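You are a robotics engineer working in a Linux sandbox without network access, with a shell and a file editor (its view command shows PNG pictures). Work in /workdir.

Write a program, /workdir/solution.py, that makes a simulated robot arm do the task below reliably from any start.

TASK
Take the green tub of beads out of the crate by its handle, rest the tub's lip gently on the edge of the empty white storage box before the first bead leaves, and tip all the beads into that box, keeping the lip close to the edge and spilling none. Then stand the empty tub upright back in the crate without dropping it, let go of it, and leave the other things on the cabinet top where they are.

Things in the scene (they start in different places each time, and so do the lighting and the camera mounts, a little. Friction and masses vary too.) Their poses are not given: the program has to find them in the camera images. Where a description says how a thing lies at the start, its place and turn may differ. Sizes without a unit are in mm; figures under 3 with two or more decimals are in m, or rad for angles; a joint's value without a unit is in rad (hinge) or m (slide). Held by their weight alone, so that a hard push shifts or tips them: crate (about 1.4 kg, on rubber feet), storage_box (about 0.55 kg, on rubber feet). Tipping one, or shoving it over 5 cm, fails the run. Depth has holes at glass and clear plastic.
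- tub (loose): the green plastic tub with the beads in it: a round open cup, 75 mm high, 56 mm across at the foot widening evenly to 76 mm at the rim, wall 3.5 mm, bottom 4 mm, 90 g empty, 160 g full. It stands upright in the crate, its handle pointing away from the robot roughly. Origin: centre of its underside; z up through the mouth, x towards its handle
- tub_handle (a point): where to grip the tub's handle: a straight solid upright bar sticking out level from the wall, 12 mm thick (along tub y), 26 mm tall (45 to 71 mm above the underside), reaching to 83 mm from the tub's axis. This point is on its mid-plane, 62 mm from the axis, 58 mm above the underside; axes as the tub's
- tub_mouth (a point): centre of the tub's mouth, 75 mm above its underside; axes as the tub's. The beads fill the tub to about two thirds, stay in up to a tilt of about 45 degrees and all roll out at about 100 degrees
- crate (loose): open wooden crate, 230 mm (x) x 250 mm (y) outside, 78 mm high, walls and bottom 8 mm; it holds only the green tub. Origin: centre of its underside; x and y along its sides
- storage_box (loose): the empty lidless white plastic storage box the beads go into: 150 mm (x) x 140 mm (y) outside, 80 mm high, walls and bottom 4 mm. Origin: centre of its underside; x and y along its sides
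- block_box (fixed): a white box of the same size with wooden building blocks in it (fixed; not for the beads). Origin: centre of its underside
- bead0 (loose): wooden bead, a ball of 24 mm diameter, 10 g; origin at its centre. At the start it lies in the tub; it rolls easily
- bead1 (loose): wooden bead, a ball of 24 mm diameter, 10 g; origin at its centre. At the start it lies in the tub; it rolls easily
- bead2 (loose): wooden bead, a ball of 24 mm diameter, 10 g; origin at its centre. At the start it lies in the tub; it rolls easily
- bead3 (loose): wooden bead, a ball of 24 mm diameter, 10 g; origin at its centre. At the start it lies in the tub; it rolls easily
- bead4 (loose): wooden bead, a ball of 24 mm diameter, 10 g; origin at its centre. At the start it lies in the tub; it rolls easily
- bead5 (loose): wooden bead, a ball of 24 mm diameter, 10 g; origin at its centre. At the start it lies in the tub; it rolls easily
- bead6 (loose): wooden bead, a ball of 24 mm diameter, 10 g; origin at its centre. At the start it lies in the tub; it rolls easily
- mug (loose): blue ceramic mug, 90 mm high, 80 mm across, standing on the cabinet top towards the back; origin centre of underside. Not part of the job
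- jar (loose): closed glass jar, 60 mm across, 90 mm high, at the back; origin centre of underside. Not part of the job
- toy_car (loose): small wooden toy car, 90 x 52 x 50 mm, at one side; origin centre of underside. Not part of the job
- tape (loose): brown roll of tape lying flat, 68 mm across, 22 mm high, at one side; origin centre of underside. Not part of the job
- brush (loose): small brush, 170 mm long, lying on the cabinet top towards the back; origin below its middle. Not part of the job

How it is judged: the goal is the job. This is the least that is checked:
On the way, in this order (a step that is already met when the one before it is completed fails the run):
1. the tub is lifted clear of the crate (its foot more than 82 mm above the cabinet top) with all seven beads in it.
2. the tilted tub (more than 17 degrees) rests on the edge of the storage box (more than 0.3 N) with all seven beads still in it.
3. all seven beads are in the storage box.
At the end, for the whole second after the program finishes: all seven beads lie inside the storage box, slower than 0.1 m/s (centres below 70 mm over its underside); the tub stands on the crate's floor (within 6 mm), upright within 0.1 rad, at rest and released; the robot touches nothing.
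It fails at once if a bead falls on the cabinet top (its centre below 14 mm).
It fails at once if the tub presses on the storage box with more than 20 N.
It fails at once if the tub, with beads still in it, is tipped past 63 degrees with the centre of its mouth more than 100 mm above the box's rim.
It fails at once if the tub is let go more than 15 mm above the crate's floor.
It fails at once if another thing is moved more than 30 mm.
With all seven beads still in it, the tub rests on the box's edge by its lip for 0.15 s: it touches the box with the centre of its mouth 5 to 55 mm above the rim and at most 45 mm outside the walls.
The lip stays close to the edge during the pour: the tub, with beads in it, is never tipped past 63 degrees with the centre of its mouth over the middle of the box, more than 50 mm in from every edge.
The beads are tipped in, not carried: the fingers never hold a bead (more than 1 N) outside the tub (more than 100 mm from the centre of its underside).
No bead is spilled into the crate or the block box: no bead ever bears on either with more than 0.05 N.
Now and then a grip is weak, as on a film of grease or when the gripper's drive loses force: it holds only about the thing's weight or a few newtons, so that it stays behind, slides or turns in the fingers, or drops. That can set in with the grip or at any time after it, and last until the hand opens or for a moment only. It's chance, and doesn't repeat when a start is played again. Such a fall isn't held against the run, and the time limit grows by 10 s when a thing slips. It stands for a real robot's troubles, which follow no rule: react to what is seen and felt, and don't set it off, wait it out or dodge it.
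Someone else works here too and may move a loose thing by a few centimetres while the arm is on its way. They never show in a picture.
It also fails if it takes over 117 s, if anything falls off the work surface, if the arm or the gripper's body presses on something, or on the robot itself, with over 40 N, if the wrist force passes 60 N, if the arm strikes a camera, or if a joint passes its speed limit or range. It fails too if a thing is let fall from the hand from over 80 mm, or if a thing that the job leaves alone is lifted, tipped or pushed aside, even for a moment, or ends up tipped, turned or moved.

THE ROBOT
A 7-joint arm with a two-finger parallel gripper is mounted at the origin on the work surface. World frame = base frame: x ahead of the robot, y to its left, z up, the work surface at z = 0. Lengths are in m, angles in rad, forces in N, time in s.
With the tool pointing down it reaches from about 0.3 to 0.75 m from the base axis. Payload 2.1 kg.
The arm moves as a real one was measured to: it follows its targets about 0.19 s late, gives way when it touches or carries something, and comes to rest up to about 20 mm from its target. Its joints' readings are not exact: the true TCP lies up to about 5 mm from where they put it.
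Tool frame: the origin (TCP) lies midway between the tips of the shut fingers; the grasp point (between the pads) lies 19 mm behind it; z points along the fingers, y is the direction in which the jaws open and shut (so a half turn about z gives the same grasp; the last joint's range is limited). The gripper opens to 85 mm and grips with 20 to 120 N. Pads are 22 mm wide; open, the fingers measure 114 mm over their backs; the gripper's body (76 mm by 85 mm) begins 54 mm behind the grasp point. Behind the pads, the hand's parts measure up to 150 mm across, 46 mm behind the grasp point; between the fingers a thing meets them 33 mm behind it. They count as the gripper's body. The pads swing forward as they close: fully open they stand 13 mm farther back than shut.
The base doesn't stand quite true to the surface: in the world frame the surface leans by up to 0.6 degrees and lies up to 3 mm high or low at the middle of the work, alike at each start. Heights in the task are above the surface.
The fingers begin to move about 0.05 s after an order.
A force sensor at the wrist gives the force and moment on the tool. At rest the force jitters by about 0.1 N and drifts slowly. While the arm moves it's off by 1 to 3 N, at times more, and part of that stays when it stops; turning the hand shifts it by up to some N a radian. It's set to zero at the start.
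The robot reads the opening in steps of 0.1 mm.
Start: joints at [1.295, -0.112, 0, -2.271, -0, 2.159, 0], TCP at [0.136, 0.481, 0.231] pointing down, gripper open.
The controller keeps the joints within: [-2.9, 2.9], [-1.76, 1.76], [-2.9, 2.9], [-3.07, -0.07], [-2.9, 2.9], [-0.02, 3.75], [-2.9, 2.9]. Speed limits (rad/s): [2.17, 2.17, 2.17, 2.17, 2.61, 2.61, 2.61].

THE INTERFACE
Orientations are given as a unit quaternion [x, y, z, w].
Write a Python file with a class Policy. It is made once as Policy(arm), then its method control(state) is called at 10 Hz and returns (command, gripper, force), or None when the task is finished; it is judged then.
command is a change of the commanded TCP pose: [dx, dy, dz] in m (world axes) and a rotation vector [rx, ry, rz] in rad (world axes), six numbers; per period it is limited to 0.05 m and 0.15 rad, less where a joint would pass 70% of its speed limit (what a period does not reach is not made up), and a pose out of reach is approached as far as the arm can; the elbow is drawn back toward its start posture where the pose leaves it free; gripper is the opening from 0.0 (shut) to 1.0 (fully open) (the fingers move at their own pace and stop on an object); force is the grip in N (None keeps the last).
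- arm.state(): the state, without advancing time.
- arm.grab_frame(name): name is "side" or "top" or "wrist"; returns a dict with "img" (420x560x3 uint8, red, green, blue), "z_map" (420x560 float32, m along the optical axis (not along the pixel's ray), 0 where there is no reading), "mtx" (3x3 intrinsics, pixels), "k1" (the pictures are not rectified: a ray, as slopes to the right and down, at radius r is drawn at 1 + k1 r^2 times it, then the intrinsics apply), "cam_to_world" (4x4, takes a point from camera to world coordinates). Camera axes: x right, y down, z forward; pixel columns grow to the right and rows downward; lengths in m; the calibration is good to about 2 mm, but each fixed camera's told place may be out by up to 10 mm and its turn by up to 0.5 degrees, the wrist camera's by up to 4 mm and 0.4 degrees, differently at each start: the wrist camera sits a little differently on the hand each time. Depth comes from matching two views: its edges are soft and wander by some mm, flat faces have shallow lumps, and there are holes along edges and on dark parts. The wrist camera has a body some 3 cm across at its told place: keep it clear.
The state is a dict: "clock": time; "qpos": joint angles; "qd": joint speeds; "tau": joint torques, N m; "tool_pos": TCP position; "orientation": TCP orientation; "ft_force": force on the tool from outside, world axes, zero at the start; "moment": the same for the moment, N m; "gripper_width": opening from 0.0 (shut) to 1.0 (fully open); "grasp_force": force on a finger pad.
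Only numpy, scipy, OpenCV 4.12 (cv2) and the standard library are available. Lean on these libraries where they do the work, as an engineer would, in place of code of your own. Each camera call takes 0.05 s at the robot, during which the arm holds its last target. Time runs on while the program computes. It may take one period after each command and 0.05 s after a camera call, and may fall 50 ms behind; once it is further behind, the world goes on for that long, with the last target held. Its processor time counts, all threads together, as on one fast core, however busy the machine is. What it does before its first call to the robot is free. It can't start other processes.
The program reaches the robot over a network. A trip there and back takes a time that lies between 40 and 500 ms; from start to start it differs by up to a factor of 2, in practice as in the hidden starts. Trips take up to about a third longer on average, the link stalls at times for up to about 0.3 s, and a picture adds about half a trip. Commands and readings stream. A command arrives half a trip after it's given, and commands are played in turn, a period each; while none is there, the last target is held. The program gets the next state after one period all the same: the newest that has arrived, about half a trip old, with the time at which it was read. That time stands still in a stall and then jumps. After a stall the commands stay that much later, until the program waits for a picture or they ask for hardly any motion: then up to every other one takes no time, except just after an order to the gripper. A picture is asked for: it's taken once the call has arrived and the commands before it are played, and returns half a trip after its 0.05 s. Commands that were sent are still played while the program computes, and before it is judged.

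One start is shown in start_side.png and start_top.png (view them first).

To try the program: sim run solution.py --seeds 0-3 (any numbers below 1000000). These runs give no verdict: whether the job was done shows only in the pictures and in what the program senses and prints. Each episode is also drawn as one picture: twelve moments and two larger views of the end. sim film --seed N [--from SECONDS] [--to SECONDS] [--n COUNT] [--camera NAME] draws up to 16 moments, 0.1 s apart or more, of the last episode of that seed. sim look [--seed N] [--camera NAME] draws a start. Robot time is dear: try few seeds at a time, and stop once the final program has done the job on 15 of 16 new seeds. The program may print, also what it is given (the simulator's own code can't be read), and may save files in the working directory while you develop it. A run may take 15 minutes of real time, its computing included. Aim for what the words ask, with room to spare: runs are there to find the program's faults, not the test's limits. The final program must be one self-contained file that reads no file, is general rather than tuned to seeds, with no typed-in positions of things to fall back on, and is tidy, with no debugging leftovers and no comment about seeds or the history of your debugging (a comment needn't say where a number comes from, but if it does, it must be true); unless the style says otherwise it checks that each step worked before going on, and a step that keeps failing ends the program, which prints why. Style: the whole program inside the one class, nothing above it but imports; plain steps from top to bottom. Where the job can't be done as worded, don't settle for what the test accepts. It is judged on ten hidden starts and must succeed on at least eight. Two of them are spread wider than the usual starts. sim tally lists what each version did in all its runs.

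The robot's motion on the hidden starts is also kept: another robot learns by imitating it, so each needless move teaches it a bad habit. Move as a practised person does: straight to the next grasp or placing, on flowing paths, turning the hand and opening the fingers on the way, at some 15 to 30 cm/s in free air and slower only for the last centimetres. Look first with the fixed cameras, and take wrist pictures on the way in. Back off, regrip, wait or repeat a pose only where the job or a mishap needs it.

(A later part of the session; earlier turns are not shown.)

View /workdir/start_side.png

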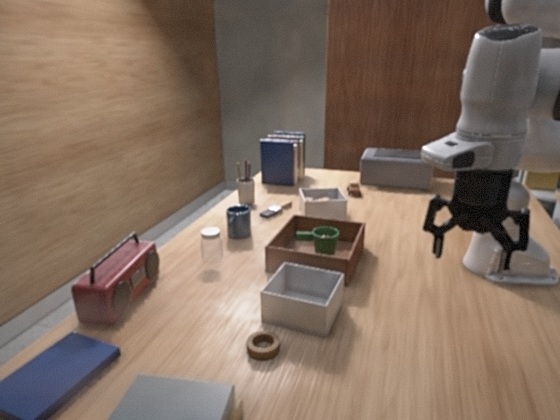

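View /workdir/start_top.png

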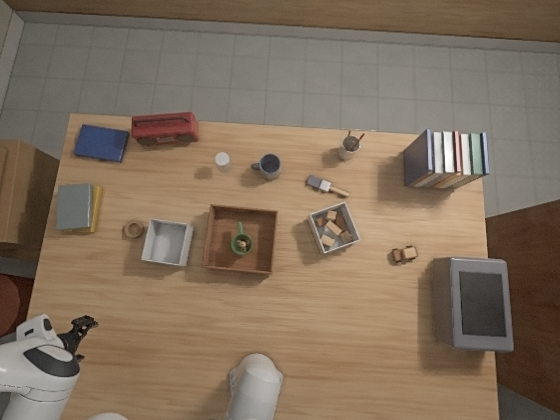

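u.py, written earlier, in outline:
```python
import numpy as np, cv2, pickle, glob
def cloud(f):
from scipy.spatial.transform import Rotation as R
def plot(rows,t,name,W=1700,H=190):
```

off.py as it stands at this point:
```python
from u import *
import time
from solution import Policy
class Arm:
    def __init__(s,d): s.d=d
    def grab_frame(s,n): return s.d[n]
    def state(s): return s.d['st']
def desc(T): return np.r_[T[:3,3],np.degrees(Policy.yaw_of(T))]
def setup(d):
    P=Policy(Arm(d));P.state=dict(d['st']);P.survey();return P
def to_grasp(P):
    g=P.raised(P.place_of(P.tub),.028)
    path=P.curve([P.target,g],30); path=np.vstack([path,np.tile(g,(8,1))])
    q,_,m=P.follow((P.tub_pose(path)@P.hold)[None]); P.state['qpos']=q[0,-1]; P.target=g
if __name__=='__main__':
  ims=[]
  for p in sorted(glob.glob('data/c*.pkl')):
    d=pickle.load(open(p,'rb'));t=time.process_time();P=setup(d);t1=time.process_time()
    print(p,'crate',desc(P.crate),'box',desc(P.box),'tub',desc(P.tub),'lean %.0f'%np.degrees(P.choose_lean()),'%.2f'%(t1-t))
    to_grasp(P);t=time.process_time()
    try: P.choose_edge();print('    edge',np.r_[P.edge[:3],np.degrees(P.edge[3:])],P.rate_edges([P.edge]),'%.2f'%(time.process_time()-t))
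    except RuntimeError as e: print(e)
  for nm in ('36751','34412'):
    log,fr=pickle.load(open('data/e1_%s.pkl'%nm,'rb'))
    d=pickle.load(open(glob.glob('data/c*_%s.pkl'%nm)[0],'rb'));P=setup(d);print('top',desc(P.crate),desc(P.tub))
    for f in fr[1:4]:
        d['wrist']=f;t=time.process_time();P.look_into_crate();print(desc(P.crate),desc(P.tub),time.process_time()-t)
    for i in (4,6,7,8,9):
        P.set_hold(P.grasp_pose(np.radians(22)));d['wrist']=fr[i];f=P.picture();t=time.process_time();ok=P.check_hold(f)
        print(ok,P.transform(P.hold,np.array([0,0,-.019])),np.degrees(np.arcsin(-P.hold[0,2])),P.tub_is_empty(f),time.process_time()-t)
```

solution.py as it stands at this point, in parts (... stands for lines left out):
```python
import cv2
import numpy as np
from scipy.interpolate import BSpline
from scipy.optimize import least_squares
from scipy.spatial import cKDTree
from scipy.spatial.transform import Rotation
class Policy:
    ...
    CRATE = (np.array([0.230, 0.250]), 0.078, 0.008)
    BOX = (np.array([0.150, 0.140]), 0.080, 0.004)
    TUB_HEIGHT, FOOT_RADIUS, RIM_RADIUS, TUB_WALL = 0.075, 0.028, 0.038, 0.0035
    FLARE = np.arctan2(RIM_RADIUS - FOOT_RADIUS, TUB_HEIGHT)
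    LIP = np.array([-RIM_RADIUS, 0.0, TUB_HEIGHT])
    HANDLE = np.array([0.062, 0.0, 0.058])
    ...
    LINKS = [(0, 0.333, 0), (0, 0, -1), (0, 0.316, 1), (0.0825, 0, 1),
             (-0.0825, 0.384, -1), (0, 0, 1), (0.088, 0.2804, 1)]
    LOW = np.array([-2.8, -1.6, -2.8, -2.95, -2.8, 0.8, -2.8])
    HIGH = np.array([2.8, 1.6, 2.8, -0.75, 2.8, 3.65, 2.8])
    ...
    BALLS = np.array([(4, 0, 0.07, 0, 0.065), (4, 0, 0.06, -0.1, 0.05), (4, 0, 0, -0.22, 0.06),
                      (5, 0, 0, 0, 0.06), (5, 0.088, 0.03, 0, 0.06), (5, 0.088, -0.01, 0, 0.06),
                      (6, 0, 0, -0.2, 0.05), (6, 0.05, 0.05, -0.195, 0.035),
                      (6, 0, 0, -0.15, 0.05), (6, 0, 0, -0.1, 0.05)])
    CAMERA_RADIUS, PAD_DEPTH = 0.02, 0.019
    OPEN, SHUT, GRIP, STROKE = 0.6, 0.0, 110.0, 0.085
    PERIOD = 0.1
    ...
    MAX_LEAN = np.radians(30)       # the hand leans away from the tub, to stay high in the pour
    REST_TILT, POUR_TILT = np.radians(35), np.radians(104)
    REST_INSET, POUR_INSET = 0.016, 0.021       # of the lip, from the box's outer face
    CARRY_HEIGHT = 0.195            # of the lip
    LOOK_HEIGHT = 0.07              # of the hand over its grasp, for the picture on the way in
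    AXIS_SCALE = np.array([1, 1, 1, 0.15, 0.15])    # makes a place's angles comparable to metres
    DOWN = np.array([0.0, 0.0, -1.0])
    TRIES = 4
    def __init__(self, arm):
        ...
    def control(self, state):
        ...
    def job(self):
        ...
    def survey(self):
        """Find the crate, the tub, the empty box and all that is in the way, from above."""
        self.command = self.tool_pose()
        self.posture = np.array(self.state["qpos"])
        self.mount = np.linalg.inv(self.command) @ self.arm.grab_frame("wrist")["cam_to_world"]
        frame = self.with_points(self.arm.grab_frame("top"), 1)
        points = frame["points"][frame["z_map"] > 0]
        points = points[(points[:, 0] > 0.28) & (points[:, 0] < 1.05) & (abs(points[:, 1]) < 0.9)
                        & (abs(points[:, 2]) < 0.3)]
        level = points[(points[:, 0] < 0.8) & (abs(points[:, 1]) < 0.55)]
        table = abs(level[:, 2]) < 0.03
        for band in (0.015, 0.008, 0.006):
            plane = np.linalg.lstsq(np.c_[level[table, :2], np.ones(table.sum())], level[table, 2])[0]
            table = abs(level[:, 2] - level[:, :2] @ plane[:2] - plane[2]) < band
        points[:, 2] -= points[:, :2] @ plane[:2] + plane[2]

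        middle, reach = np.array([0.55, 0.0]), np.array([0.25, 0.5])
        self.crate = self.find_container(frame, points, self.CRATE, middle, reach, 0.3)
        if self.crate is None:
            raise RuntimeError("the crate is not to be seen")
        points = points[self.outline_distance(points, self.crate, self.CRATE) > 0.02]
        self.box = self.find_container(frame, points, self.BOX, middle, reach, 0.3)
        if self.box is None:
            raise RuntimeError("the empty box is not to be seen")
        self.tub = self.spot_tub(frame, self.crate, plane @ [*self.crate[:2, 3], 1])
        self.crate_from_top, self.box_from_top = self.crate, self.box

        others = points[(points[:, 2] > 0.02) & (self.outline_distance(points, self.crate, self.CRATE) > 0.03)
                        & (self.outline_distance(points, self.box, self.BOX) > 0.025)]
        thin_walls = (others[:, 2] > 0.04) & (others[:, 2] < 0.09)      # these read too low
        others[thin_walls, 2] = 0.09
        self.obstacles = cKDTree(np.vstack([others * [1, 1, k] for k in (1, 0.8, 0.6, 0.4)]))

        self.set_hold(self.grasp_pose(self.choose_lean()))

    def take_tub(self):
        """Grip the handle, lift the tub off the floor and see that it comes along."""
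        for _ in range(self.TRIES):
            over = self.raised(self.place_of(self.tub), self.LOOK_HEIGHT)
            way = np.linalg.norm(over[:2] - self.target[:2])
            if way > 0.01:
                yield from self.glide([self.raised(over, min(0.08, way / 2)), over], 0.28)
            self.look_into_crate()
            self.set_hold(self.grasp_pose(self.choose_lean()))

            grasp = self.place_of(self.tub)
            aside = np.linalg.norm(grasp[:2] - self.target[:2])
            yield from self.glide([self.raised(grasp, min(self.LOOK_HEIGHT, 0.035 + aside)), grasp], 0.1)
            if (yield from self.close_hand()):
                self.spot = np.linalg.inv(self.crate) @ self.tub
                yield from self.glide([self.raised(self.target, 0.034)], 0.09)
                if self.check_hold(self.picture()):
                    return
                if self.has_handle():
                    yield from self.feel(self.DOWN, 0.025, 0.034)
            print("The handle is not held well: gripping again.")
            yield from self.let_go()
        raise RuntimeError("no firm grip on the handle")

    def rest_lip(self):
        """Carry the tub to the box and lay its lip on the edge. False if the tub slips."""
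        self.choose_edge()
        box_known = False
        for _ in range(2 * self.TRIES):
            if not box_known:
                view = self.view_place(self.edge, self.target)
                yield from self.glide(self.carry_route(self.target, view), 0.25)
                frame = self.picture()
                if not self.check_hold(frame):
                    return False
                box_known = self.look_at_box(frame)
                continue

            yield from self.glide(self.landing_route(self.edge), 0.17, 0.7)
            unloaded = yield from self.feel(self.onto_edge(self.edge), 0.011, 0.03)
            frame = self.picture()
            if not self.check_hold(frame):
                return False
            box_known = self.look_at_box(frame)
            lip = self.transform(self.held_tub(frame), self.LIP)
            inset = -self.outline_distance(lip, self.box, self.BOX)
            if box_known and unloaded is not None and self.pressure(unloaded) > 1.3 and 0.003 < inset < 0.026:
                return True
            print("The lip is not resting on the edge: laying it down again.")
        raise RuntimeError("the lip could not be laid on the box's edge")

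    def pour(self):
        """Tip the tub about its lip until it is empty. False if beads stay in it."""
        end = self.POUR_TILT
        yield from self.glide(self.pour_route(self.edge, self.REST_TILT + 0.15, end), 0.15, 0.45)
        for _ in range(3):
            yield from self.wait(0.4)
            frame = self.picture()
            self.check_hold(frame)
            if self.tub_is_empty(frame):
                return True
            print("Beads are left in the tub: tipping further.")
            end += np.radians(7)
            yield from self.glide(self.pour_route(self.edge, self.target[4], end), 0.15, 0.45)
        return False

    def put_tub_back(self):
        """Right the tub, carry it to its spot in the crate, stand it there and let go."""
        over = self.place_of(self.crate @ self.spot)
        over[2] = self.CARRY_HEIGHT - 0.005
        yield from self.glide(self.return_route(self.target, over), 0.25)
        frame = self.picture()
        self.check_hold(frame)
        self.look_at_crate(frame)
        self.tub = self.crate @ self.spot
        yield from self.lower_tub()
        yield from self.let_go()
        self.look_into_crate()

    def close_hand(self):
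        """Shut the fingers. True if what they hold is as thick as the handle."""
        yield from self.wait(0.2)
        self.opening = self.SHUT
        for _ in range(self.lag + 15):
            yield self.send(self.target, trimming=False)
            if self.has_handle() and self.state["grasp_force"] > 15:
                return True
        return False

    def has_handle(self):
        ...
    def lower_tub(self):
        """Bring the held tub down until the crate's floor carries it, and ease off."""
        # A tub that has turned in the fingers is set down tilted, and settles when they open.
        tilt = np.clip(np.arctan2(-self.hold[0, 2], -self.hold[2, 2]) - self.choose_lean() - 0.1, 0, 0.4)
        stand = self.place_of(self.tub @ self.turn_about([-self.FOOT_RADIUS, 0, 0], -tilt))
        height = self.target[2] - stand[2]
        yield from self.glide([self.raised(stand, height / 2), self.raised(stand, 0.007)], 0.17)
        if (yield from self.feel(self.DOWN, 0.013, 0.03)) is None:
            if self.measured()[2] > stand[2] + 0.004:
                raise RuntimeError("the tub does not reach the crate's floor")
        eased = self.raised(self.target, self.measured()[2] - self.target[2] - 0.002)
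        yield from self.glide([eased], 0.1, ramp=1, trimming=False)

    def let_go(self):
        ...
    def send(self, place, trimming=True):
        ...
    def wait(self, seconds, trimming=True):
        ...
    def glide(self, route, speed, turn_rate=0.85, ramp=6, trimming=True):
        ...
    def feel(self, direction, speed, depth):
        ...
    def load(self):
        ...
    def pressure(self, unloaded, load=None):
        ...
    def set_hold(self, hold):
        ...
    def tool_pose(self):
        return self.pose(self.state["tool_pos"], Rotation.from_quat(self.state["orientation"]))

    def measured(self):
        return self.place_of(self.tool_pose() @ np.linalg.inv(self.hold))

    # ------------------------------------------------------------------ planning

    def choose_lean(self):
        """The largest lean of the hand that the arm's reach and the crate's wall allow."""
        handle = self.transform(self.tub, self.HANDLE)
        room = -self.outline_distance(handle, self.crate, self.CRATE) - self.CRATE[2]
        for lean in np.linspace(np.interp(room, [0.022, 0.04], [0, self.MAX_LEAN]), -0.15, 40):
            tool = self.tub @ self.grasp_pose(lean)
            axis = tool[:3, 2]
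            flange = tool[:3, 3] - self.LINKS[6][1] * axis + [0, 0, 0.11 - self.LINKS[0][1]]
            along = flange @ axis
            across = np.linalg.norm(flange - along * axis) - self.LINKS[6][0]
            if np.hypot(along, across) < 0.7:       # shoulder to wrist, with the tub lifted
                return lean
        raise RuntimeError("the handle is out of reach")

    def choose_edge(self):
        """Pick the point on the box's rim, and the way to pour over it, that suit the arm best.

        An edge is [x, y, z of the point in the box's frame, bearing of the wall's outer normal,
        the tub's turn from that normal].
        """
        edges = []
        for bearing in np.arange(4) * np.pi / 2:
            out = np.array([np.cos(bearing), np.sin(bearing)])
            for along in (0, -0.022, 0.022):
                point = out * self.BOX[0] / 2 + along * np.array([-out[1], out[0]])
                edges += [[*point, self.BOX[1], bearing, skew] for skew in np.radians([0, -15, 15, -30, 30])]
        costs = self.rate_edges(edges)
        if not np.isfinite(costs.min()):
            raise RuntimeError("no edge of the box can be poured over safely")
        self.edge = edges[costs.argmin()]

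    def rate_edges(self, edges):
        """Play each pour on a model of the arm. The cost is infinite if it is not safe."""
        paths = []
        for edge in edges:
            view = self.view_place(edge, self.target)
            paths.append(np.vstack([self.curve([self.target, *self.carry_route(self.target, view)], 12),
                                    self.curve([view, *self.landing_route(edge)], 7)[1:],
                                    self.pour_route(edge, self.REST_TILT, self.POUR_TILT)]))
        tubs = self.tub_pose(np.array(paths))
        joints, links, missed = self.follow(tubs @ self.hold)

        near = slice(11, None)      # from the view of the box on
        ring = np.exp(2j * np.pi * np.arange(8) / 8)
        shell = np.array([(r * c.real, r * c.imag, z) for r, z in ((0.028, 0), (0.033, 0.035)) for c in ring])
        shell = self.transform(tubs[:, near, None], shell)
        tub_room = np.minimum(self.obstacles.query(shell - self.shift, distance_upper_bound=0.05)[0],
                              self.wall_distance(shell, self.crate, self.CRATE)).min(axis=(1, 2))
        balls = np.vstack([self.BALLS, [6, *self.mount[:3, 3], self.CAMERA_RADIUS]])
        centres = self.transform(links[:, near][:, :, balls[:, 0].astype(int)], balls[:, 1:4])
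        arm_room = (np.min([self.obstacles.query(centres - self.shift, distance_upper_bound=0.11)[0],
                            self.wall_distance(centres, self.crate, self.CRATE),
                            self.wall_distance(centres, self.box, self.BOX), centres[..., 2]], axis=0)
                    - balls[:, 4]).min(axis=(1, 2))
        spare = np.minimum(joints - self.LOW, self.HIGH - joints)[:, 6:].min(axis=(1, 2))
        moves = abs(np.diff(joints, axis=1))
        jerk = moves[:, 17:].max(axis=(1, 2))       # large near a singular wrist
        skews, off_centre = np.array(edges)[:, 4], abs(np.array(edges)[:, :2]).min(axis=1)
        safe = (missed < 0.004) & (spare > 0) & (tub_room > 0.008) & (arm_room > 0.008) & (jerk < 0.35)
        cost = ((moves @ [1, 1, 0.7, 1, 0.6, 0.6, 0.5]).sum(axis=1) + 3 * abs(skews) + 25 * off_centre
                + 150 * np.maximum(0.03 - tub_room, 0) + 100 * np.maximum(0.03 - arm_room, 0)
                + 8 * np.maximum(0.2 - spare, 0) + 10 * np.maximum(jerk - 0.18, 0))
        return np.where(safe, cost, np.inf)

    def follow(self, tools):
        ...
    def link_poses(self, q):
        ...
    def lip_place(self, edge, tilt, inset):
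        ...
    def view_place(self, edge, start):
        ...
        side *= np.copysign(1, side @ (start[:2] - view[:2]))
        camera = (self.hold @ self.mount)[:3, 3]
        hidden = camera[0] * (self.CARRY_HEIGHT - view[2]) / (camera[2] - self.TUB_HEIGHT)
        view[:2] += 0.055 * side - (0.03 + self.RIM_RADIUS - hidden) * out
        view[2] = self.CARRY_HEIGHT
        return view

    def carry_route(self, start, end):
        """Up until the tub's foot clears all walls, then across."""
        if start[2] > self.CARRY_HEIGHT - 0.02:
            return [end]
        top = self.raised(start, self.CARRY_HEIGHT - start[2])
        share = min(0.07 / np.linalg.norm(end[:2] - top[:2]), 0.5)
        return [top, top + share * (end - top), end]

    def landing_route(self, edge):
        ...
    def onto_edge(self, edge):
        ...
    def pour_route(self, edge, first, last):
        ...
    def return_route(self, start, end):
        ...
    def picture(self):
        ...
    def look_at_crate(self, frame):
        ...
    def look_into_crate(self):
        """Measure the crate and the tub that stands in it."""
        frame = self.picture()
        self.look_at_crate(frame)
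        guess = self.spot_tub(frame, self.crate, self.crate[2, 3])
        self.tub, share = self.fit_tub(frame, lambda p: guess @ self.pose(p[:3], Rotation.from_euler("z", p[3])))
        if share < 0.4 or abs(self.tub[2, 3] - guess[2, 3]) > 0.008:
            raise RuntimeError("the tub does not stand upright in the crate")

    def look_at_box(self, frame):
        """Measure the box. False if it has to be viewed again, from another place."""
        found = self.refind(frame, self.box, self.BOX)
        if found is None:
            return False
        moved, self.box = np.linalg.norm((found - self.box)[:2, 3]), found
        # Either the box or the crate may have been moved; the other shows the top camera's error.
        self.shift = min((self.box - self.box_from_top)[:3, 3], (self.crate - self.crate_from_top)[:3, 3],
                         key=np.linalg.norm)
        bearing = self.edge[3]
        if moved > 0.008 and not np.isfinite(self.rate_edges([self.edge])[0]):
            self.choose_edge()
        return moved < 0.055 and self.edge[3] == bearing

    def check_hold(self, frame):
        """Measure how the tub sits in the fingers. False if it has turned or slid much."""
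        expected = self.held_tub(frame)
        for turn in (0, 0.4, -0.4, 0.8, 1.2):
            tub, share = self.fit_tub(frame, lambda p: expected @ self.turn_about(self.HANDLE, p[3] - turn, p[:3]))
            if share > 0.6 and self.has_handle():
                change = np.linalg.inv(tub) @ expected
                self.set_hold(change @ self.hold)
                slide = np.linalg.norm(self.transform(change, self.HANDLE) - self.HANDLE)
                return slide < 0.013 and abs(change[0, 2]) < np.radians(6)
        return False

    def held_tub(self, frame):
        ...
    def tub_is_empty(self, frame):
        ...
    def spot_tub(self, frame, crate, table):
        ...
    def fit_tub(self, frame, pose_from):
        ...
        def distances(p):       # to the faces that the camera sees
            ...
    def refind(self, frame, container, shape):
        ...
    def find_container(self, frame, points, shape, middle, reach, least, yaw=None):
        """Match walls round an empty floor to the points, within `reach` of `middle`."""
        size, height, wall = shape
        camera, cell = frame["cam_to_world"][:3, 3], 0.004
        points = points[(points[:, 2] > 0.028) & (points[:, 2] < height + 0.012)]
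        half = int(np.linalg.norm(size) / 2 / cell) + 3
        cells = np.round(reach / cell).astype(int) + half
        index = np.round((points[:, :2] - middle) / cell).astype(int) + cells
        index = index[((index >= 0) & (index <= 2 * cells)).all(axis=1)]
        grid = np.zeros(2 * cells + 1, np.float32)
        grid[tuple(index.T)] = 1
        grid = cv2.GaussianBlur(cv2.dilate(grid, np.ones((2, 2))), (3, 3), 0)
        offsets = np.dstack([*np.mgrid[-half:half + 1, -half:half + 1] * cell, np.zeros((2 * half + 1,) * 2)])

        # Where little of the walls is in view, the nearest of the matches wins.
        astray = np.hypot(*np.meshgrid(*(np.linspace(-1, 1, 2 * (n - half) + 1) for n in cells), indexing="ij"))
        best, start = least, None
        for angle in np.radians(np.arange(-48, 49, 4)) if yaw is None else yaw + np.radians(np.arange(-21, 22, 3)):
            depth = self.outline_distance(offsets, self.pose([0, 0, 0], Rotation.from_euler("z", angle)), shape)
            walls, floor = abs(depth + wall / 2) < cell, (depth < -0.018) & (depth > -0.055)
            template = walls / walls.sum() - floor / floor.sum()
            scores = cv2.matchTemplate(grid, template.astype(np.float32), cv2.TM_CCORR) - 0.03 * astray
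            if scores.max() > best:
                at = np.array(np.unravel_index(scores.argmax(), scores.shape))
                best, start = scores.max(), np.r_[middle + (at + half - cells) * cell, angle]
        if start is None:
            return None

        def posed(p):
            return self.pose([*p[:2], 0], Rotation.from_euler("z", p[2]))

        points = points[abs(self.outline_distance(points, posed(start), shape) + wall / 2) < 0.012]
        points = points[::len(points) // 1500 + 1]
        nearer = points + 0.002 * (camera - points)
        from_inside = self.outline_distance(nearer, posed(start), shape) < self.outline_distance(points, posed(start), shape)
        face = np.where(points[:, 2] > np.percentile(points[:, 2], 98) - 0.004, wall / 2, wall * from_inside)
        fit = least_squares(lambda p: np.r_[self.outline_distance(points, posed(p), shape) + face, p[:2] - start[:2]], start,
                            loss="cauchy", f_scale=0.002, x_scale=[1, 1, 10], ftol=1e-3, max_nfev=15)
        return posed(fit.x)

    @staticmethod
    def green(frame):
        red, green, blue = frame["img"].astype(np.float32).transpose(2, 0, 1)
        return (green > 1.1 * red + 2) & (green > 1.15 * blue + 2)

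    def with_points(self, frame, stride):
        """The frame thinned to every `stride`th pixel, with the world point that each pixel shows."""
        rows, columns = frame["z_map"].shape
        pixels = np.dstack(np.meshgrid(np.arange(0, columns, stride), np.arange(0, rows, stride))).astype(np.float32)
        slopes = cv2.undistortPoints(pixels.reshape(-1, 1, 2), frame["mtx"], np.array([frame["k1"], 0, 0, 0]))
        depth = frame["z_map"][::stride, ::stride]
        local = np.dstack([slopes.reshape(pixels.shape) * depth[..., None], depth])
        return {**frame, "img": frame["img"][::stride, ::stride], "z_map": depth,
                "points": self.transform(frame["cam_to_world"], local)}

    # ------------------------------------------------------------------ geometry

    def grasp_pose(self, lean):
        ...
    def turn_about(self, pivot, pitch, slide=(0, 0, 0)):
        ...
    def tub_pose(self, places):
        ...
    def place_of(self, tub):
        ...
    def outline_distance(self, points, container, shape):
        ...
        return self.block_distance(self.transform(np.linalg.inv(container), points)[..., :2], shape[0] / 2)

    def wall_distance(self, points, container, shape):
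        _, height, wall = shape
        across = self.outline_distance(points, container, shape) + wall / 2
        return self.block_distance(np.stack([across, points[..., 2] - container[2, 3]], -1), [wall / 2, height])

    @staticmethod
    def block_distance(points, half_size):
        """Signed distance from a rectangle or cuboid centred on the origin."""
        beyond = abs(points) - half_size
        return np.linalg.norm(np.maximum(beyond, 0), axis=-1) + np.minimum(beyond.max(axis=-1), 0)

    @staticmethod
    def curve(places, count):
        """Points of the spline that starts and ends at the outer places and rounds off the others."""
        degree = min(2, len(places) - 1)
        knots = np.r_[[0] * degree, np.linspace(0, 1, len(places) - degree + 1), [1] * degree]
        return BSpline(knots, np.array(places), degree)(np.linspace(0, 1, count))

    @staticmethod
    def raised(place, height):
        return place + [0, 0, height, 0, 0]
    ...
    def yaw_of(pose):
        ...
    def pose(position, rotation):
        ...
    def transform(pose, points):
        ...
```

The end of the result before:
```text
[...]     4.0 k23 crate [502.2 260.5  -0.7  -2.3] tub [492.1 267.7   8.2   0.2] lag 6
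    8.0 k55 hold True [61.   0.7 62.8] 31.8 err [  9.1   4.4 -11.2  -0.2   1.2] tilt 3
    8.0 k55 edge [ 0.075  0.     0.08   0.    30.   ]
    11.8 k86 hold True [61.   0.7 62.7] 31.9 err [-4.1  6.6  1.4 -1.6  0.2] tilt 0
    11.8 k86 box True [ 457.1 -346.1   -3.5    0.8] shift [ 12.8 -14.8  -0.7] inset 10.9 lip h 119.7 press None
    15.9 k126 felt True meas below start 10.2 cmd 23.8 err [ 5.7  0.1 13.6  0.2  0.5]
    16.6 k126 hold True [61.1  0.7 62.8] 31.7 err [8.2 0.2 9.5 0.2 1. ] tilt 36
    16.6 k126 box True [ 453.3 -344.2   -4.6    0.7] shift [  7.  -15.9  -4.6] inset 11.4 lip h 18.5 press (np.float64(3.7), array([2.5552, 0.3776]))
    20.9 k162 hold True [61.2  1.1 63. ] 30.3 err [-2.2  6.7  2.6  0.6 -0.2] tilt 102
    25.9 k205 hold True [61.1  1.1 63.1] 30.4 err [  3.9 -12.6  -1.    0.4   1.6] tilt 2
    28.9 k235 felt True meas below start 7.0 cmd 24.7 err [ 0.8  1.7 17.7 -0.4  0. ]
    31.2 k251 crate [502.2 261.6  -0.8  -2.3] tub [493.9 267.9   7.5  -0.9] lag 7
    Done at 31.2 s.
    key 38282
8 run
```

```bash
cd /workdir; cat > syn.py <<'E'
from off import *
from scipy.spatial import cKDTree
import sys
from multiprocessing import Pool
d=pickle.load(open(glob.glob('data/c0*.pkl')[0],'rb'));P0=setup(d)
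st=P0.obstacles.data; st=st[(st[:,0]>.86)|(abs(st[:,1])>.6)]
def outline(T,sh):
    u=np.linspace(-1,1,40);o=np.vstack([np.c_[u,u*0+1],np.c_[u,u*0-1],np.c_[u*0+1,u],np.c_[u*0-1,u]])*sh[0]/2
    return P0.transform(T,np.c_[o,np.zeros(len(o))])
def col(p,h): return np.vstack([p+[0,0,h*k] for k in(1,.8,.6,.4)])
def one(i):
    rg=np.random.default_rng(i);P=setup(d);shapes=[P.CRATE,P.BOX,P.BOX]
    while True:
        Ts=[P.pose([rg.uniform(.35,.66),rg.uniform(-.41,.41),0],R.from_euler('z',rg.uniform(-.17,.17))) for _ in range(3)]
        if all(np.hypot(*T[:2,3])<.70 for T in Ts) and all(P.outline_distance(outline(Ts[a],shapes[a]),Ts[b],shapes[b]).min()>.025 for a in range(3) for b in range(3) if a!=b): break
    P.crate,P.box=Ts[:2];ob=[st,col(outline(Ts[2],(P.BOX[0]+.012,)),.09)]
    for c,r,h in(((.78,.03),.043,.09),((.79,.16),.033,.1),((.45,-.5),.04,.09)):
        c=np.array(c)+rg.uniform(-.03,.03,2);a=np.linspace(0,6.28,30);p=np.c_[c[0]+r*np.cos(a),c[1]+r*np.sin(a),a*0]
        if all(P.outline_distance(p,T,s).min()>.01 for T,s in zip(Ts,shapes)): ob.append(col(p,h))
    P.obstacles=cKDTree(np.vstack(ob))
    P.tub=P.crate@P.pose([rg.uniform(-.03,-.008),rg.uniform(-.012,.012),.008],R.from_euler('z',rg.uniform(-.5,.5)))
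    info=np.r_[Ts[0][:2,3],Ts[1][:2,3],Ts[2][:2,3]].round(2)
    try:
        lean=P.choose_lean();P.set_hold(P.grasp_pose(lean));to_grasp(P);P.choose_edge()
        r=P.pour_route(P.edge,P.REST_TILT,P.POUR_TILT)
        return i,True,info,np.degrees(lean),np.degrees(P.edge[3:]),P.rate_edges([P.edge])[0],r[-1,2]-.08
    except RuntimeError as e: return i,False,info,np.degrees(lean),str(e)
if __name__=='__main__':
    out=Pool(4).map(one,range(int(sys.argv[1])))
    for o in out:
        if not o[1] or o[5]>16 or o[6]>.02: print(*o)
    ok=[o for o in out if o[1]];print(len(ok),len(out),np.unique([np.round(o[4]) for o in ok],axis=0,return_counts=True),np.percentile([o[3] for o in ok],[0,2,10,50]))
E
OMP_NUM_THREADS=1 python3 syn.py 300
python3 - <<'E'
from u import *
for p in sorted(glob.glob('data/r_*.pkl')):
    log,fr=pickle.load(open(p,'rb'));v=abs(np.array([l['st']['qd'] for l in log]))/[2.17,2.17,2.17,2.17,2.61,2.61,2.61]
    k,j=np.unravel_index(v.argmax(),v.shape);print(p,'%.2f'%v.max(),'k',k,'j',j+1,[f['k'] for f in fr[2:]])
E
```

```text
25 True [ 0.63 -0.3   0.51 -0.07  0.63  0.14] 7.2392195046119445 [90.  0.] 9.978175924483677 0.02859260658133711
34 True [ 0.64  0.28  0.5  -0.33  0.35  0.21] 8.22881865658534 [ 0. 30.] 10.199564467420885 0.02659833268024367
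35 True [ 0.63  0.26  0.65 -0.12  0.36 -0.39] 10.208016960532126 [90.  0.] 8.472428467698341 0.022530077203192014
37 True [ 0.65  0.24  0.54 -0.39  0.39  0.15] 7.2392195046119445 [270. -15.] 9.715471616375956 0.028592606581337096
44 True [ 0.56  0.41  0.59 -0.02  0.54 -0.31] 8.22881865658534 [270.   0.] 8.799282046100515 0.026598332680243697
57 True [ 0.63  0.29  0.37  0.22  0.5  -0.25] 8.22881865658534 [270.   0.] 11.179380721749396 0.02659833268024367
66 True [ 0.63  0.24  0.39  0.19  0.45 -0.29] 11.19761611250552 [270.   0.] 11.84514088730901 0.020457309213870123
89 False [ 0.63 -0.02  0.36 -0.08  0.43 -0.28] 21.093607632239458 no edge of the box can be poured over safely
98 False [ 0.63 -0.14  0.36  0.03  0.4  -0.38] 20.10400848026606 no edge of the box can be poured over safely
142 True [ 0.63  0.29  0.58 -0.33  0.51 -0.14] 8.22881865658534 [270. -15.] 9.768213102884376 0.026598332680243697
144 True [ 0.6  -0.36  0.38 -0.17  0.64  0.27] 9.218417808558733 [270. -15.] 11.712851036453323 0.02457728859073463
145 False [ 0.65 -0.07  0.36  0.    0.6   0.28] 19.114409328292666 no edge of the box can be poured over safely
167 True [ 0.64 -0.27  0.38  0.22  0.58  0.18] 9.218417808558733 [270.   0.] 11.996832870605788 0.024577288590734644
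184 True [ 0.66  0.24  0.38  0.18  0.61 -0.15] 9.218417808558733 [270.   0.] 11.83363120174977 0.02457728859073463
186 True [ 0.62  0.3   0.44  0.    0.64 -0.27] 11.19761611250552 [270.   0.] 10.980316440911436 0.020457309213870137
188 True [ 0.64  0.25  0.65 -0.21  0.41 -0.16] 9.218417808558733 [270.   0.] 8.090701856628822 0.02457728859073463
190 True [ 0.66 -0.23  0.54  0.38  0.44 -0.32] 9.218417808558733 [90. 15.] 9.563560121358174 0.024577288590734617
198 True [ 0.64  0.26  0.4  -0.36  0.46 -0.16] 10.208016960532126 [ 0. 30.] 10.800401198266668 0.022530077203191973
234 True [ 0.55  0.41  0.4   0.1   0.52 -0.39] 7.2392195046119445 [90.  0.] 11.452847167355205 0.028592606581337082
241 True [ 0.63  0.27  0.66 -0.12  0.36 -0.  ] 9.218417808558733 [270.   0.] 8.101110333903966 0.02457728859073463
270 True [ 0.56 -0.4   0.37 -0.04  0.6   0.22] 9.218417808558733 [270. -15.] 13.219778758667877 0.024577288590734603
274 True [ 0.65 -0.22  0.62  0.06  0.36  0.18] 10.208016960532126 [90.  0.] 8.344319639169989 0.022530077203192
275 True [ 0.64  0.24  0.36  0.32  0.49 -0.19] 11.19761611250552 [270.  15.] 11.116500383234328 0.020457309213870123
297 300 (array([[  0., -30.],
       [  0., -15.],
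       [  0.,  15.],
       [  0.,  30.],
       [ 90., -30.],
       [ 90., -15.],
       [ 90.,   0.],
       [ 90.,  15.],
       [ 90.,  30.],
       [180.,  30.],
       [270., -30.],
       [270., -15.],
       [270.,   0.],
       [270.,  15.],
       [270.,  30.]]), array([23,  4,  2, 19,  6, 10, 60, 37, 12,  1,  9, 23, 60, 16, 15])) [ 7.2392  8.2288 14.1664 30.    ]
data/r_34226.pkl 0.51 k 37 j 4 [38, 68, 92, 147, 183, 220, 265]
data/r_34412.pkl 0.33 k 190 j 5 [27, 59, 87, 136, 172, 213, 260]
data/r_34749.pkl 0.51 k 190 j 7 [24, 56, 84, 137, 173, 214, 262]
data/r_35183.pkl 0.54 k 180 j 7 [22, 54, 87, 122, 158, 202, 248]
data/r_35363.pkl 0.55 k 187 j 7 [38, 68, 95, 130, 166, 206, 250]
data/r_35667.pkl 0.42 k 176 j 7 [24, 55, 84, 120, 156, 198, 244]
data/r_35800.pkl 0.51 k 212 j 7 [36, 67, 94, 155, 191, 229, 277]
data/r_35886.pkl 0.61 k 194 j 7 [26, 57, 79, 135, 171, 206, 249]
data/r_35996.pkl 0.55 k 289 j 7 [35, 66, 94, 155, 171, 230, 266, 307, 355]
data/r_36348.pkl 0.42 k 192 j 7 [37, 68, 94, 135, 171, 210, 257]
data/r_36751.pkl 0.34 k 202 j 5 [32, 65, 91, 147, 183, 221, 271]
data/r_37248.pkl 0.47 k 197 j 7 [29, 61, 87, 144, 180, 219, 267]
data/r_37742.pkl 0.50 k 198 j 7 [24, 55, 84, 141, 177, 218, 269]
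data/r_37765.pkl 0.45 k 166 j 5 [31, 61, 77, 114, 150, 180, 225]
data/r_38205.pkl 0.64 k 175 j 7 [33, 64, 84, 123, 159, 191, 237]
data/r_38282.pkl 0.47 k 179 j 7 [23, 55, 86, 126, 162, 205, 251]
data/r_38309.pkl 0.47 k 181 j 7 [35, 66, 95, 122, 158, 198, 247]
data/r_38424.pkl 0.56 k 183 j 7 [38, 70, 91, 124, 160, 195, 238]
```

```bash
cd /workdir; python3 - <<'E'
s=open('solution.py').read()
def rep(a,b):
    global s
    assert s.count(a)==1,(a,s.count(a)); s=s.replace(a,b)
def sec(a,b,new):
    global s
    i=s.index(a);j=s.index(b,i);s=s[:i]+new+s[j:]
sec('        frame = self.with_points(self.arm.grab_frame("top"), 1)','        middle, reach =','''        frame = self.with_points(self.arm.grab_frame("top"), 1)
        x, y, z = frame["points"].transpose(2, 0, 1)
        seen = frame["z_map"] > 0
        robot = cv2.dilate((seen & (x < 0.3) & (y > -0.2) & (z > 0.17)).astype(np.uint8), np.ones((11, 11))) > 0
        points = frame["points"][seen & ~robot & (x > 0.15) & (x < 1.05) & (abs(y) < 0.9) & (abs(z) < 0.3)]
        plane = self.table_plane(points[(points[:, 0] < 0.8) & (abs(points[:, 1]) < 0.55)])
        points[:, 2] -= points[:, :2] @ plane[:2] + plane[2]

''')
rep("np.array([0.55, 0.0]), np.array([0.25, 0.5])","np.array([0.52, 0.0]), np.array([0.27, 0.55])")
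rep('''    @staticmethod
    def green(frame):''','''    @staticmethod
    def table_plane(points):
        """Slopes along x and y, and height at the origin, of the surface under the things."""
        terms, table = np.c_[points[:, :2], np.ones(len(points))], abs(points[:, 2]) < 0.03
        for band in (0.015, 0.008, 0.006):
            plane = np.linalg.lstsq(terms[table], points[table, 2])[0]
            table = abs(points[:, 2] - terms @ plane) < band
        return plane

    @staticmethod
    def green(frame):''')
rep('''            way = np.linalg.norm(over[:2] - self.target[:2])
            if way > 0.01:
                yield from self.glide([self.raised(over, min(0.08, way / 2)), over], 0.28)
''','''            yield from self.glide(self.reach_route(self.target, over), 0.28)
''')
rep('''    def carry_route(self, start, end):''','''    def reach_route(self, start, end):
        """Round the robot's base and down onto the end place."""
        if np.linalg.norm(end[:2] - start[:2]) < 0.2:
            return [end]
        above = self.raised(end, 0.07)
        middle = (start + above) / 2
        middle[:2] *= max(1, 0.38 / np.linalg.norm(middle[:2]))
        return [middle, above, end]

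    def carry_route(self, start, end):''')
sec('    def put_tub_back','    def close_hand','''    def put_tub_back(self):
        """Right the tub, carry it to its spot in the crate, stand it there and let go."""
        over = self.stand_place()
        over[2] = self.CARRY_HEIGHT
        yield from self.glide(self.return_route(self.target, over), 0.25, 0.75)
        frame = self.picture()
        self.check_hold(frame)
        self.look_at_crate(frame)
        if self.has_handle():
            yield from self.lower_tub()
        else:
            print("The tub has dropped out of the fingers.")
        yield from self.let_go()
        self.look_into_crate()

''')
sec("        # A tub that has turned in the fingers","        height = self.target[2] - stand[2]","        stand = self.stand_place()\n")
rep('''    def reach_route(''','''    def stand_place(self):
        """The tub's spot in the crate. If it has turned in the fingers it is set down tilted, and settles."""
        tub = self.crate @ self.spot
        excess = np.arctan2(-self.hold[0, 2], -self.hold[2, 2]) - self.choose_lean(tub) - 0.1
        return self.place_of(tub @ self.turn_about([-self.FOOT_RADIUS, 0, 0], -np.clip(excess, 0, 0.4)))

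    def reach_route(''')
s=s.replace("self.grasp_pose(self.choose_lean())","self.grasp_pose(self.choose_lean(self.tub))")
rep("def choose_lean(self):","def choose_lean(self, tub):")
rep("handle = self.transform(self.tub, self.HANDLE)","handle = self.transform(tub, self.HANDLE)")
rep("tool = self.tub @ self.grasp_pose(lean)","tool = tub @ self.grasp_pose(lean)")
rep("[0, -15, 15, -30, 30]","[0, -15, 15, -30, 30, -45, 45]")
rep("+ 3 * abs(skews)","+ 6 * skews ** 2 + abs(skews)")
rep("yield from self.wait(0.4)\n","yield from self.wait(0.3)\n")
rep("if share < 0.4 or abs(self.tub","if share < 0.55 or abs(self.tub")
sec('    def rest_lip','    def pour(','''    def rest_lip(self):
        """Carry the tub to the box and lay its lip on the edge. False if the tub slips."""
        self.choose_edge()
        needs_view = True
        for _ in range(2 * self.TRIES):
            if needs_view:
                view = self.view_place(self.edge, self.target)
                yield from self.glide(self.carry_route(self.target, view), 0.25)
                frame = self.picture()
                if not self.check_hold(frame):
                    return False
                if not self.look_at_box(frame):
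                    raise RuntimeError("the box is not near where it was")
                needs_view = not self.edge_still_suits()
                continue

            yield from self.glide(self.landing_route(self.edge), 0.17, 0.7)
            unloaded = yield from self.feel(self.onto_edge(self.edge), 0.011, 0.03)
            frame = self.picture()
            if not self.check_hold(frame):
                return False
            seen = self.look_at_box(frame)
            suits = self.edge_still_suits()
            inset = -self.outline_distance(self.transform(self.held_tub(frame), self.LIP), self.box, self.BOX)
            if suits and unloaded is not None and self.pressure(unloaded) > 1.3 and 0.003 < inset < 0.026:
                return True
            print("The lip is not resting on the edge: laying it down again.")
            needs_view = not (seen and suits)
        raise RuntimeError("the lip could not be laid on the box's edge")

''')
sec('    def look_at_box','    def check_hold','''    def look_at_box(self, frame):
        """Measure the box. False if too little of it is in the picture."""
        found = self.refind(frame, self.box, self.BOX)
        if found is None:
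            return False
        self.box = found
        # Either the box or the crate may have been moved; the other shows the top camera's error.
        self.shift = min((self.box - self.box_from_top)[:3, 3], (self.crate - self.crate_from_top)[:3, 3],
                         key=np.linalg.norm)
        return True

''')
rep('''        self.edge = edges[costs.argmin()]
''','''        self.edge = edges[costs.argmin()]

    def edge_still_suits(self):
        """Check the pour where the box now stands. False if another side had to be chosen."""
        bearing = self.edge[3]
        if not np.isfinite(self.rate_edges([self.edge])[0]):
            self.choose_edge()
        return self.edge[3] == bearing
''')
rep('''        self.crate_from_top, self.box_from_top = self.crate, self.box
''','''        self.crate_from_top, self.box_from_top = self.crate, self.box
''')
rep('''                self.spot = np.linalg.inv(self.crate) @ self.tub
''','''                self.spot = np.linalg.inv(self.crate) @ self.tub        # where it goes back
''')
open('solution.py','w').write(s)
E
sed -i 's/choose_lean()/choose_lean(P.tub)/' off.py syn.py
cat > v11.py <<'E'
from off import *
import re
src=open('solution.py').read().replace("        if start is None:\n","        self.last=best;self.pts=points\n        if start is None:\n")
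ns={};exec(src,ns);Pol=ns['Policy']
ds=[pickle.load(open(p,'rb')) for p in sorted(glob.glob('data/c*.pkl'))]
for p in sorted(glob.glob('data/r_*.pkl')):
    log,fr=pickle.load(open(p,'rb'));ds.append({'wrist':fr[0],'top':fr[1],'st':log[0]['st']})
for d in ds:
    P=Pol(Arm(d));P.state=d['st'];P.survey();b=P.last;pts=P.pts[P.outline_distance(P.pts,P.box,P.BOX)>.02]
    o=P.find_container(d['top'],pts,P.BOX,np.array([.52,0]),np.array([.27,.55]),-1)
    near=P.obstacles.data[(P.obstacles.data[:,0]<.3)&(P.obstacles.data[:,1]>-.5)]
    print('%.2f second %.2f'%(b,P.last),desc(P.box).round(3),len(near))
E
python3 v11.py; OMP_NUM_THREADS=1 python3 syn.py 200 | grep -v True
```

```text
0.70 second 0.30 [ 0.453 -0.105  0.    -5.163] 0
0.85 second 0.35 [ 0.573 -0.253  0.    -0.832] 216
0.76 second 0.31 [ 0.516 -0.256  0.    -3.484] 0
0.75 second 0.31 [0.635 0.135 0.    2.878] 0
0.69 second 0.33 [ 0.519 -0.105  0.    -3.78 ] 0
0.77 second 0.31 [ 0.541  0.346  0.    -2.716] 0
0.77 second 0.44 [ 0.43   0.27   0.    -6.414] 0
0.81 second 0.27 [ 0.49  -0.01   0.     5.516] 0
0.69 second 0.27 [ 0.49  -0.01   0.     5.312] 0
0.90 second 0.36 [ 0.574 -0.254  0.    -0.544] 248
0.68 second 0.33 [ 0.521 -0.105  0.    -2.731] 0
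0.85 second 0.32 [ 0.469 -0.333  0.    -5.748] 0
0.63 second 0.26 [ 0.45  -0.044  0.     3.308] 0
0.84 second 0.32 [ 0.504 -0.173  0.    -2.461] 0
0.80 second 0.44 [ 0.43   0.272  0.    -5.635] 0
0.66 second 0.33 [ 0.452 -0.104  0.    -4.469] 0
0.59 second 0.34 [0.476 0.07  0.    2.886] 0
0.75 second 0.34 [ 0.519 -0.109  0.    -4.575] 524
0.75 second 0.30 [0.635 0.135 0.    3.839] 0
0.82 second 0.26 [ 0.519 -0.256  0.    -4.469] 0
0.78 second 0.30 [ 0.371 -0.303  0.    -1.491] 0
0.71 second 0.38 [ 0.431 -0.346  0.     3.791] 0
0.78 second 0.32 [ 0.44   0.15   0.    -5.342] 0
0.68 second 0.33 [ 0.446 -0.328  0.     1.552] 0
0.87 second 0.32 [ 0.542  0.345  0.    -0.318] 0
0.56 second 0.27 [0.439 0.023 0.    3.357] 0
89 False [ 0.63 -0.02  0.36 -0.08  0.43 -0.28] 21.093607632239458 no edge of the box can be poured over safely
98 False [ 0.63 -0.14  0.36  0.03  0.4  -0.38] 20.10400848026606 no edge of the box can be poured over safely
145 False [ 0.65 -0.07  0.36  0.    0.6   0.28] 19.114409328292666 no edge of the box can be poured over safely
197 200 (array([[  0., -45.],
       [  0., -30.],
       [  0., -15.],
       [  0.,  15.],
       [  0.,  30.],
       [  0.,  45.],
       [ 90., -15.],
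       [ 90.,   0.],
       [ 90.,  15.],
       [ 90.,  30.],
       [180., -15.],
       [270., -30.],
       [270., -15.],
       [270.,   0.],
       [270.,  15.],
       [270.,  30.]]), array([ 1,  7,  5,  9,  6,  1,  8, 42, 29,  2,  1,  4, 20, 38, 21,  3])) [ 7.2392  8.2288 14.1664 30.    ]
```

```bash
cd /workdir; python3 - <<'E'
s=open('solution.py').read()
s=s.replace("self.rate_edges([self.edge])[0]","self.rate_edges([self.edge], 0.003)[0]").replace("costs = self.rate_edges(edges)","costs = self.rate_edges(edges, 0.009)")
s=s.replace("def rate_edges(self, edges):","def rate_edges(self, edges, margin):").replace("(tub_room > 0.008) & (arm_room > 0.008)","(tub_room > margin) & (arm_room > margin)")
open('solution.py','w').write(s)
E
sed -i 's/rate_edges(\[P.edge\])/rate_edges([P.edge],.009)/' off.py syn.py
cat solution.py hook.py > dev_lean.py; echo "    MAX_LEAN=np.radians(7)" >> dev_lean.py; sim run dev_lean.py --seeds 18-19 | grep -v drawn
cat solution.py hook.py > dev_weak.py; cat >> dev_weak.py <<'E'
    n=0
    def close_hand(s):
        r=yield from Base.close_hand(s); s.n+=1
        if s.n<=2: s.opening=[0,.1385,.143][s.n]
        return r
E
sim run dev_weak.py --seeds 20
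```

```text
seed 18: ran (31.92 s, 0.44 s of it while the program computed)
  peaks (forces smoothed over 0.04 s; joint_speed as a share of its limit): {'wrist_N': 6.98, 'joint_speed': 0.27}; upsets: ['storage_box was moved 35 mm at 10.5 s']
  printed:
    0.0 k0 survey crate [506.1 337.    0.   -4. ] box [ 488.  -337.2    0.     0.2] tub [492.7 341.2   8.    5.3] lean 7
    3.7 k23 crate [506.9 327.6  -0.   -5.3] tub [494.9 337.8   8.5   7.3] lag 6
    7.1 k52 hold True [62.4  0.2 58.1] 8.3 err [ 7.3  3.9 -9.7  0.1  1.2] tilt 3
    7.1 k52 edge [ -0.    -0.07   0.08 270.   -30.  ]
    11.6 k91 hold True [62.4  0.2 58. ] 8.4 err [-12.2   7.9  -1.    0.5   1.1] tilt 1
    11.6 k91 box True [ 512.3 -335.    -7.3   -0.1] shift [ 0.8 -9.5 -0. ] inset 21.4 lip h 122.5 press None
    15.1 k126 felt True meas below start 8.5 cmd 18.6 err [-0.7 -3.8 10.1 -0.1  0.1]
    15.6 k126 hold True [62.4  0.2 57.9] 8.4 err [-0.3 -5.1  7.7  0.1  0.4] tilt 35
    15.6 k126 box False [ 512.3 -335.    -7.3   -0.1] shift [ 0.8 -9.5 -0. ] inset 16.1 lip h 20.6 press (np.float64(3.8), array([2.1736, 0.4519]))
    19.6 k161 hold True [62.7  0.1 57.8] 7.7 err [ 3.1 -6.3 -2.5  0.  -1.4] tilt 102
    25.6 k217 hold True [62.5  0.2 58.3] 7.6 err [-7.9 -0.7  2.2 -1.1  0.5] tilt 0
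    28.4 k245 felt True meas below start 6.6 cmd 20.8 err [ 1.3 -0.4 14.2  0.1  0.1]
    30.4 k261 crate [506.4 328.5  -0.1  -5.4] tub [496.7 336.4   7.9   5.6] lag 4
    Done at 30.4 s.
    key 36868
seed 19: ran (33.37 s, 0.34 s of it while the program computed)
  peaks (forces smoothed over 0.04 s; joint_speed as a share of its limit): {'wrist_N': 9.33, 'joint_speed': 0.4}
  printed:
    0.0 k0 survey crate [499.1  77.4   0.   -4.8] box [ 472.9 -295.3    0.    -0.5] tub [486.   80.2   8.   -9.8] lean 7
    4.6 k28 crate [494.9  61.2  -2.6  -5.7] tub [479.2  65.1   5.1  -9. ] lag 6
    8.5 k60 hold True [64.4  2.9 58. ] 7.7 err [ 8.3  0.2 -9.5  0.3  1.2] tilt 2
    8.5 k60 edge [ -0.    -0.07   0.08 270.   -15.  ]
    11.9 k88 hold True [64.5  2.9 58.1] 7.7 err [-15.7   5.7   1.5   1.3   0.3] tilt 0
    11.9 k88 box True [ 453.4 -312.4   -7.3   -0.3] shift [ -4.3 -16.2  -2.6] inset 36.1 lip h 124.3 press None
    16.2 k129 felt True meas below start 12.7 cmd 24.8 err [ 1.1 -8.7 12.1  0.1  0.8]
    16.9 k129 hold True [64.3  2.9 58. ] 7.7 err [ 1.1 -9.5 10.4  0.2  0.9] tilt 36
    16.9 k129 box True [ 457.5 -306.4   -6.     0.3] shift [ -4.3 -16.2  -2.6] inset 7.8 lip h 9.5 press (np.float64(7.2), array([4.0478, 0.8654]))
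    21.1 k164 hold True [64.6  2.6 58. ] 7.0 err [-2.3 -0.8  0.1 -0.2 -1.7] tilt 102
    26.2 k209 hold True [64.5  2.6 58.1] 7.1 err [-3.4 -1.1  2.2 -0.5  1.4] tilt 1
    29.5 k241 felt True meas below start 7.0 cmd 26.0 err [ 2.5 -0.8 19.   0.2 -0. ]
    31.9 k257 crate [494.5  62.7  -2.7  -5.7] tub [482.9  63.4   5.1  -8.6] lag 8
    Done at 31.9 s.
    key 38209
2 run
seed 20: ran (31.98 s, 0.42 s of it while the program computed)
  peaks (forces smoothed over 0.04 s; joint_speed as a share of its limit): {'wrist_N': 4.87, 'joint_speed': 0.51}; upsets: ['storage_box was moved 26 mm at 10.7 s']
  printed:
    0.0 k0 survey crate [475.1 246.    0.    1.1] box [ 574.  -284.3    0.     4.5] tub [445.  233.2   8.   13.2] lean 30
    3.8 k22 crate [482.2 246.7  -0.7   0.2] tub [452.8 237.8   8.   14.3] lag 6
    7.8 k54 hold True [62.6  0.7 62.8] 31.7 err [  8.3   4.  -11.9  -0.    1.2] tilt 3
    7.8 k54 edge [  0.     0.07   0.08  90.   -15.  ]
    11.3 k81 hold True [62.5  0.5 62.8] 31.5 err [-5.3  3.1 -2.5 -1.9  0.1] tilt -0
    11.3 k81 box True [ 557.5 -261.8    0.1    5.8] shift [ 7.1  0.7 -0.7] inset 22.2 lip h 112.9 press None
    15.3 k121 felt True meas below start 10.3 cmd 23.8 err [-2.1  4.8 13.4  0.1  0.2]
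    16.0 k121 hold True [62.5  0.5 62.8] 31.6 err [ 1.2  6.8 10.8  0.1  0.5] tilt 36
    16.0 k121 box True [ 553.6 -266.5   -1.2    4.9] shift [ 7.1  0.7 -0.7] inset 12.2 lip h 13.4 press (np.float64(5.0), array([3.4953, 0.5147]))
    20.1 k156 hold True [62.7  0.5 62.5] 30.5 err [10.9  2.4  0.7  0.2 -0.3] tilt 103
    24.9 k196 hold True [62.6  0.6 62.7] 30.4 err [ 2.5 -8.1 -1.   0.8  1.2] tilt 1
    28.1 k228 felt True meas below start 7.9 cmd 26.0 err [ 0.6  2.2 18.1 -0.6 -0.1]
    30.5 k244 crate [482.1 247.8  -0.8   0.1] tub [455.  238.3   7.4  14.1] lag 7
    Done at 30.5 s.
    key 37953
seed 20 drawn, picture: /workdir/pics/film_31_20.png
1 run
```

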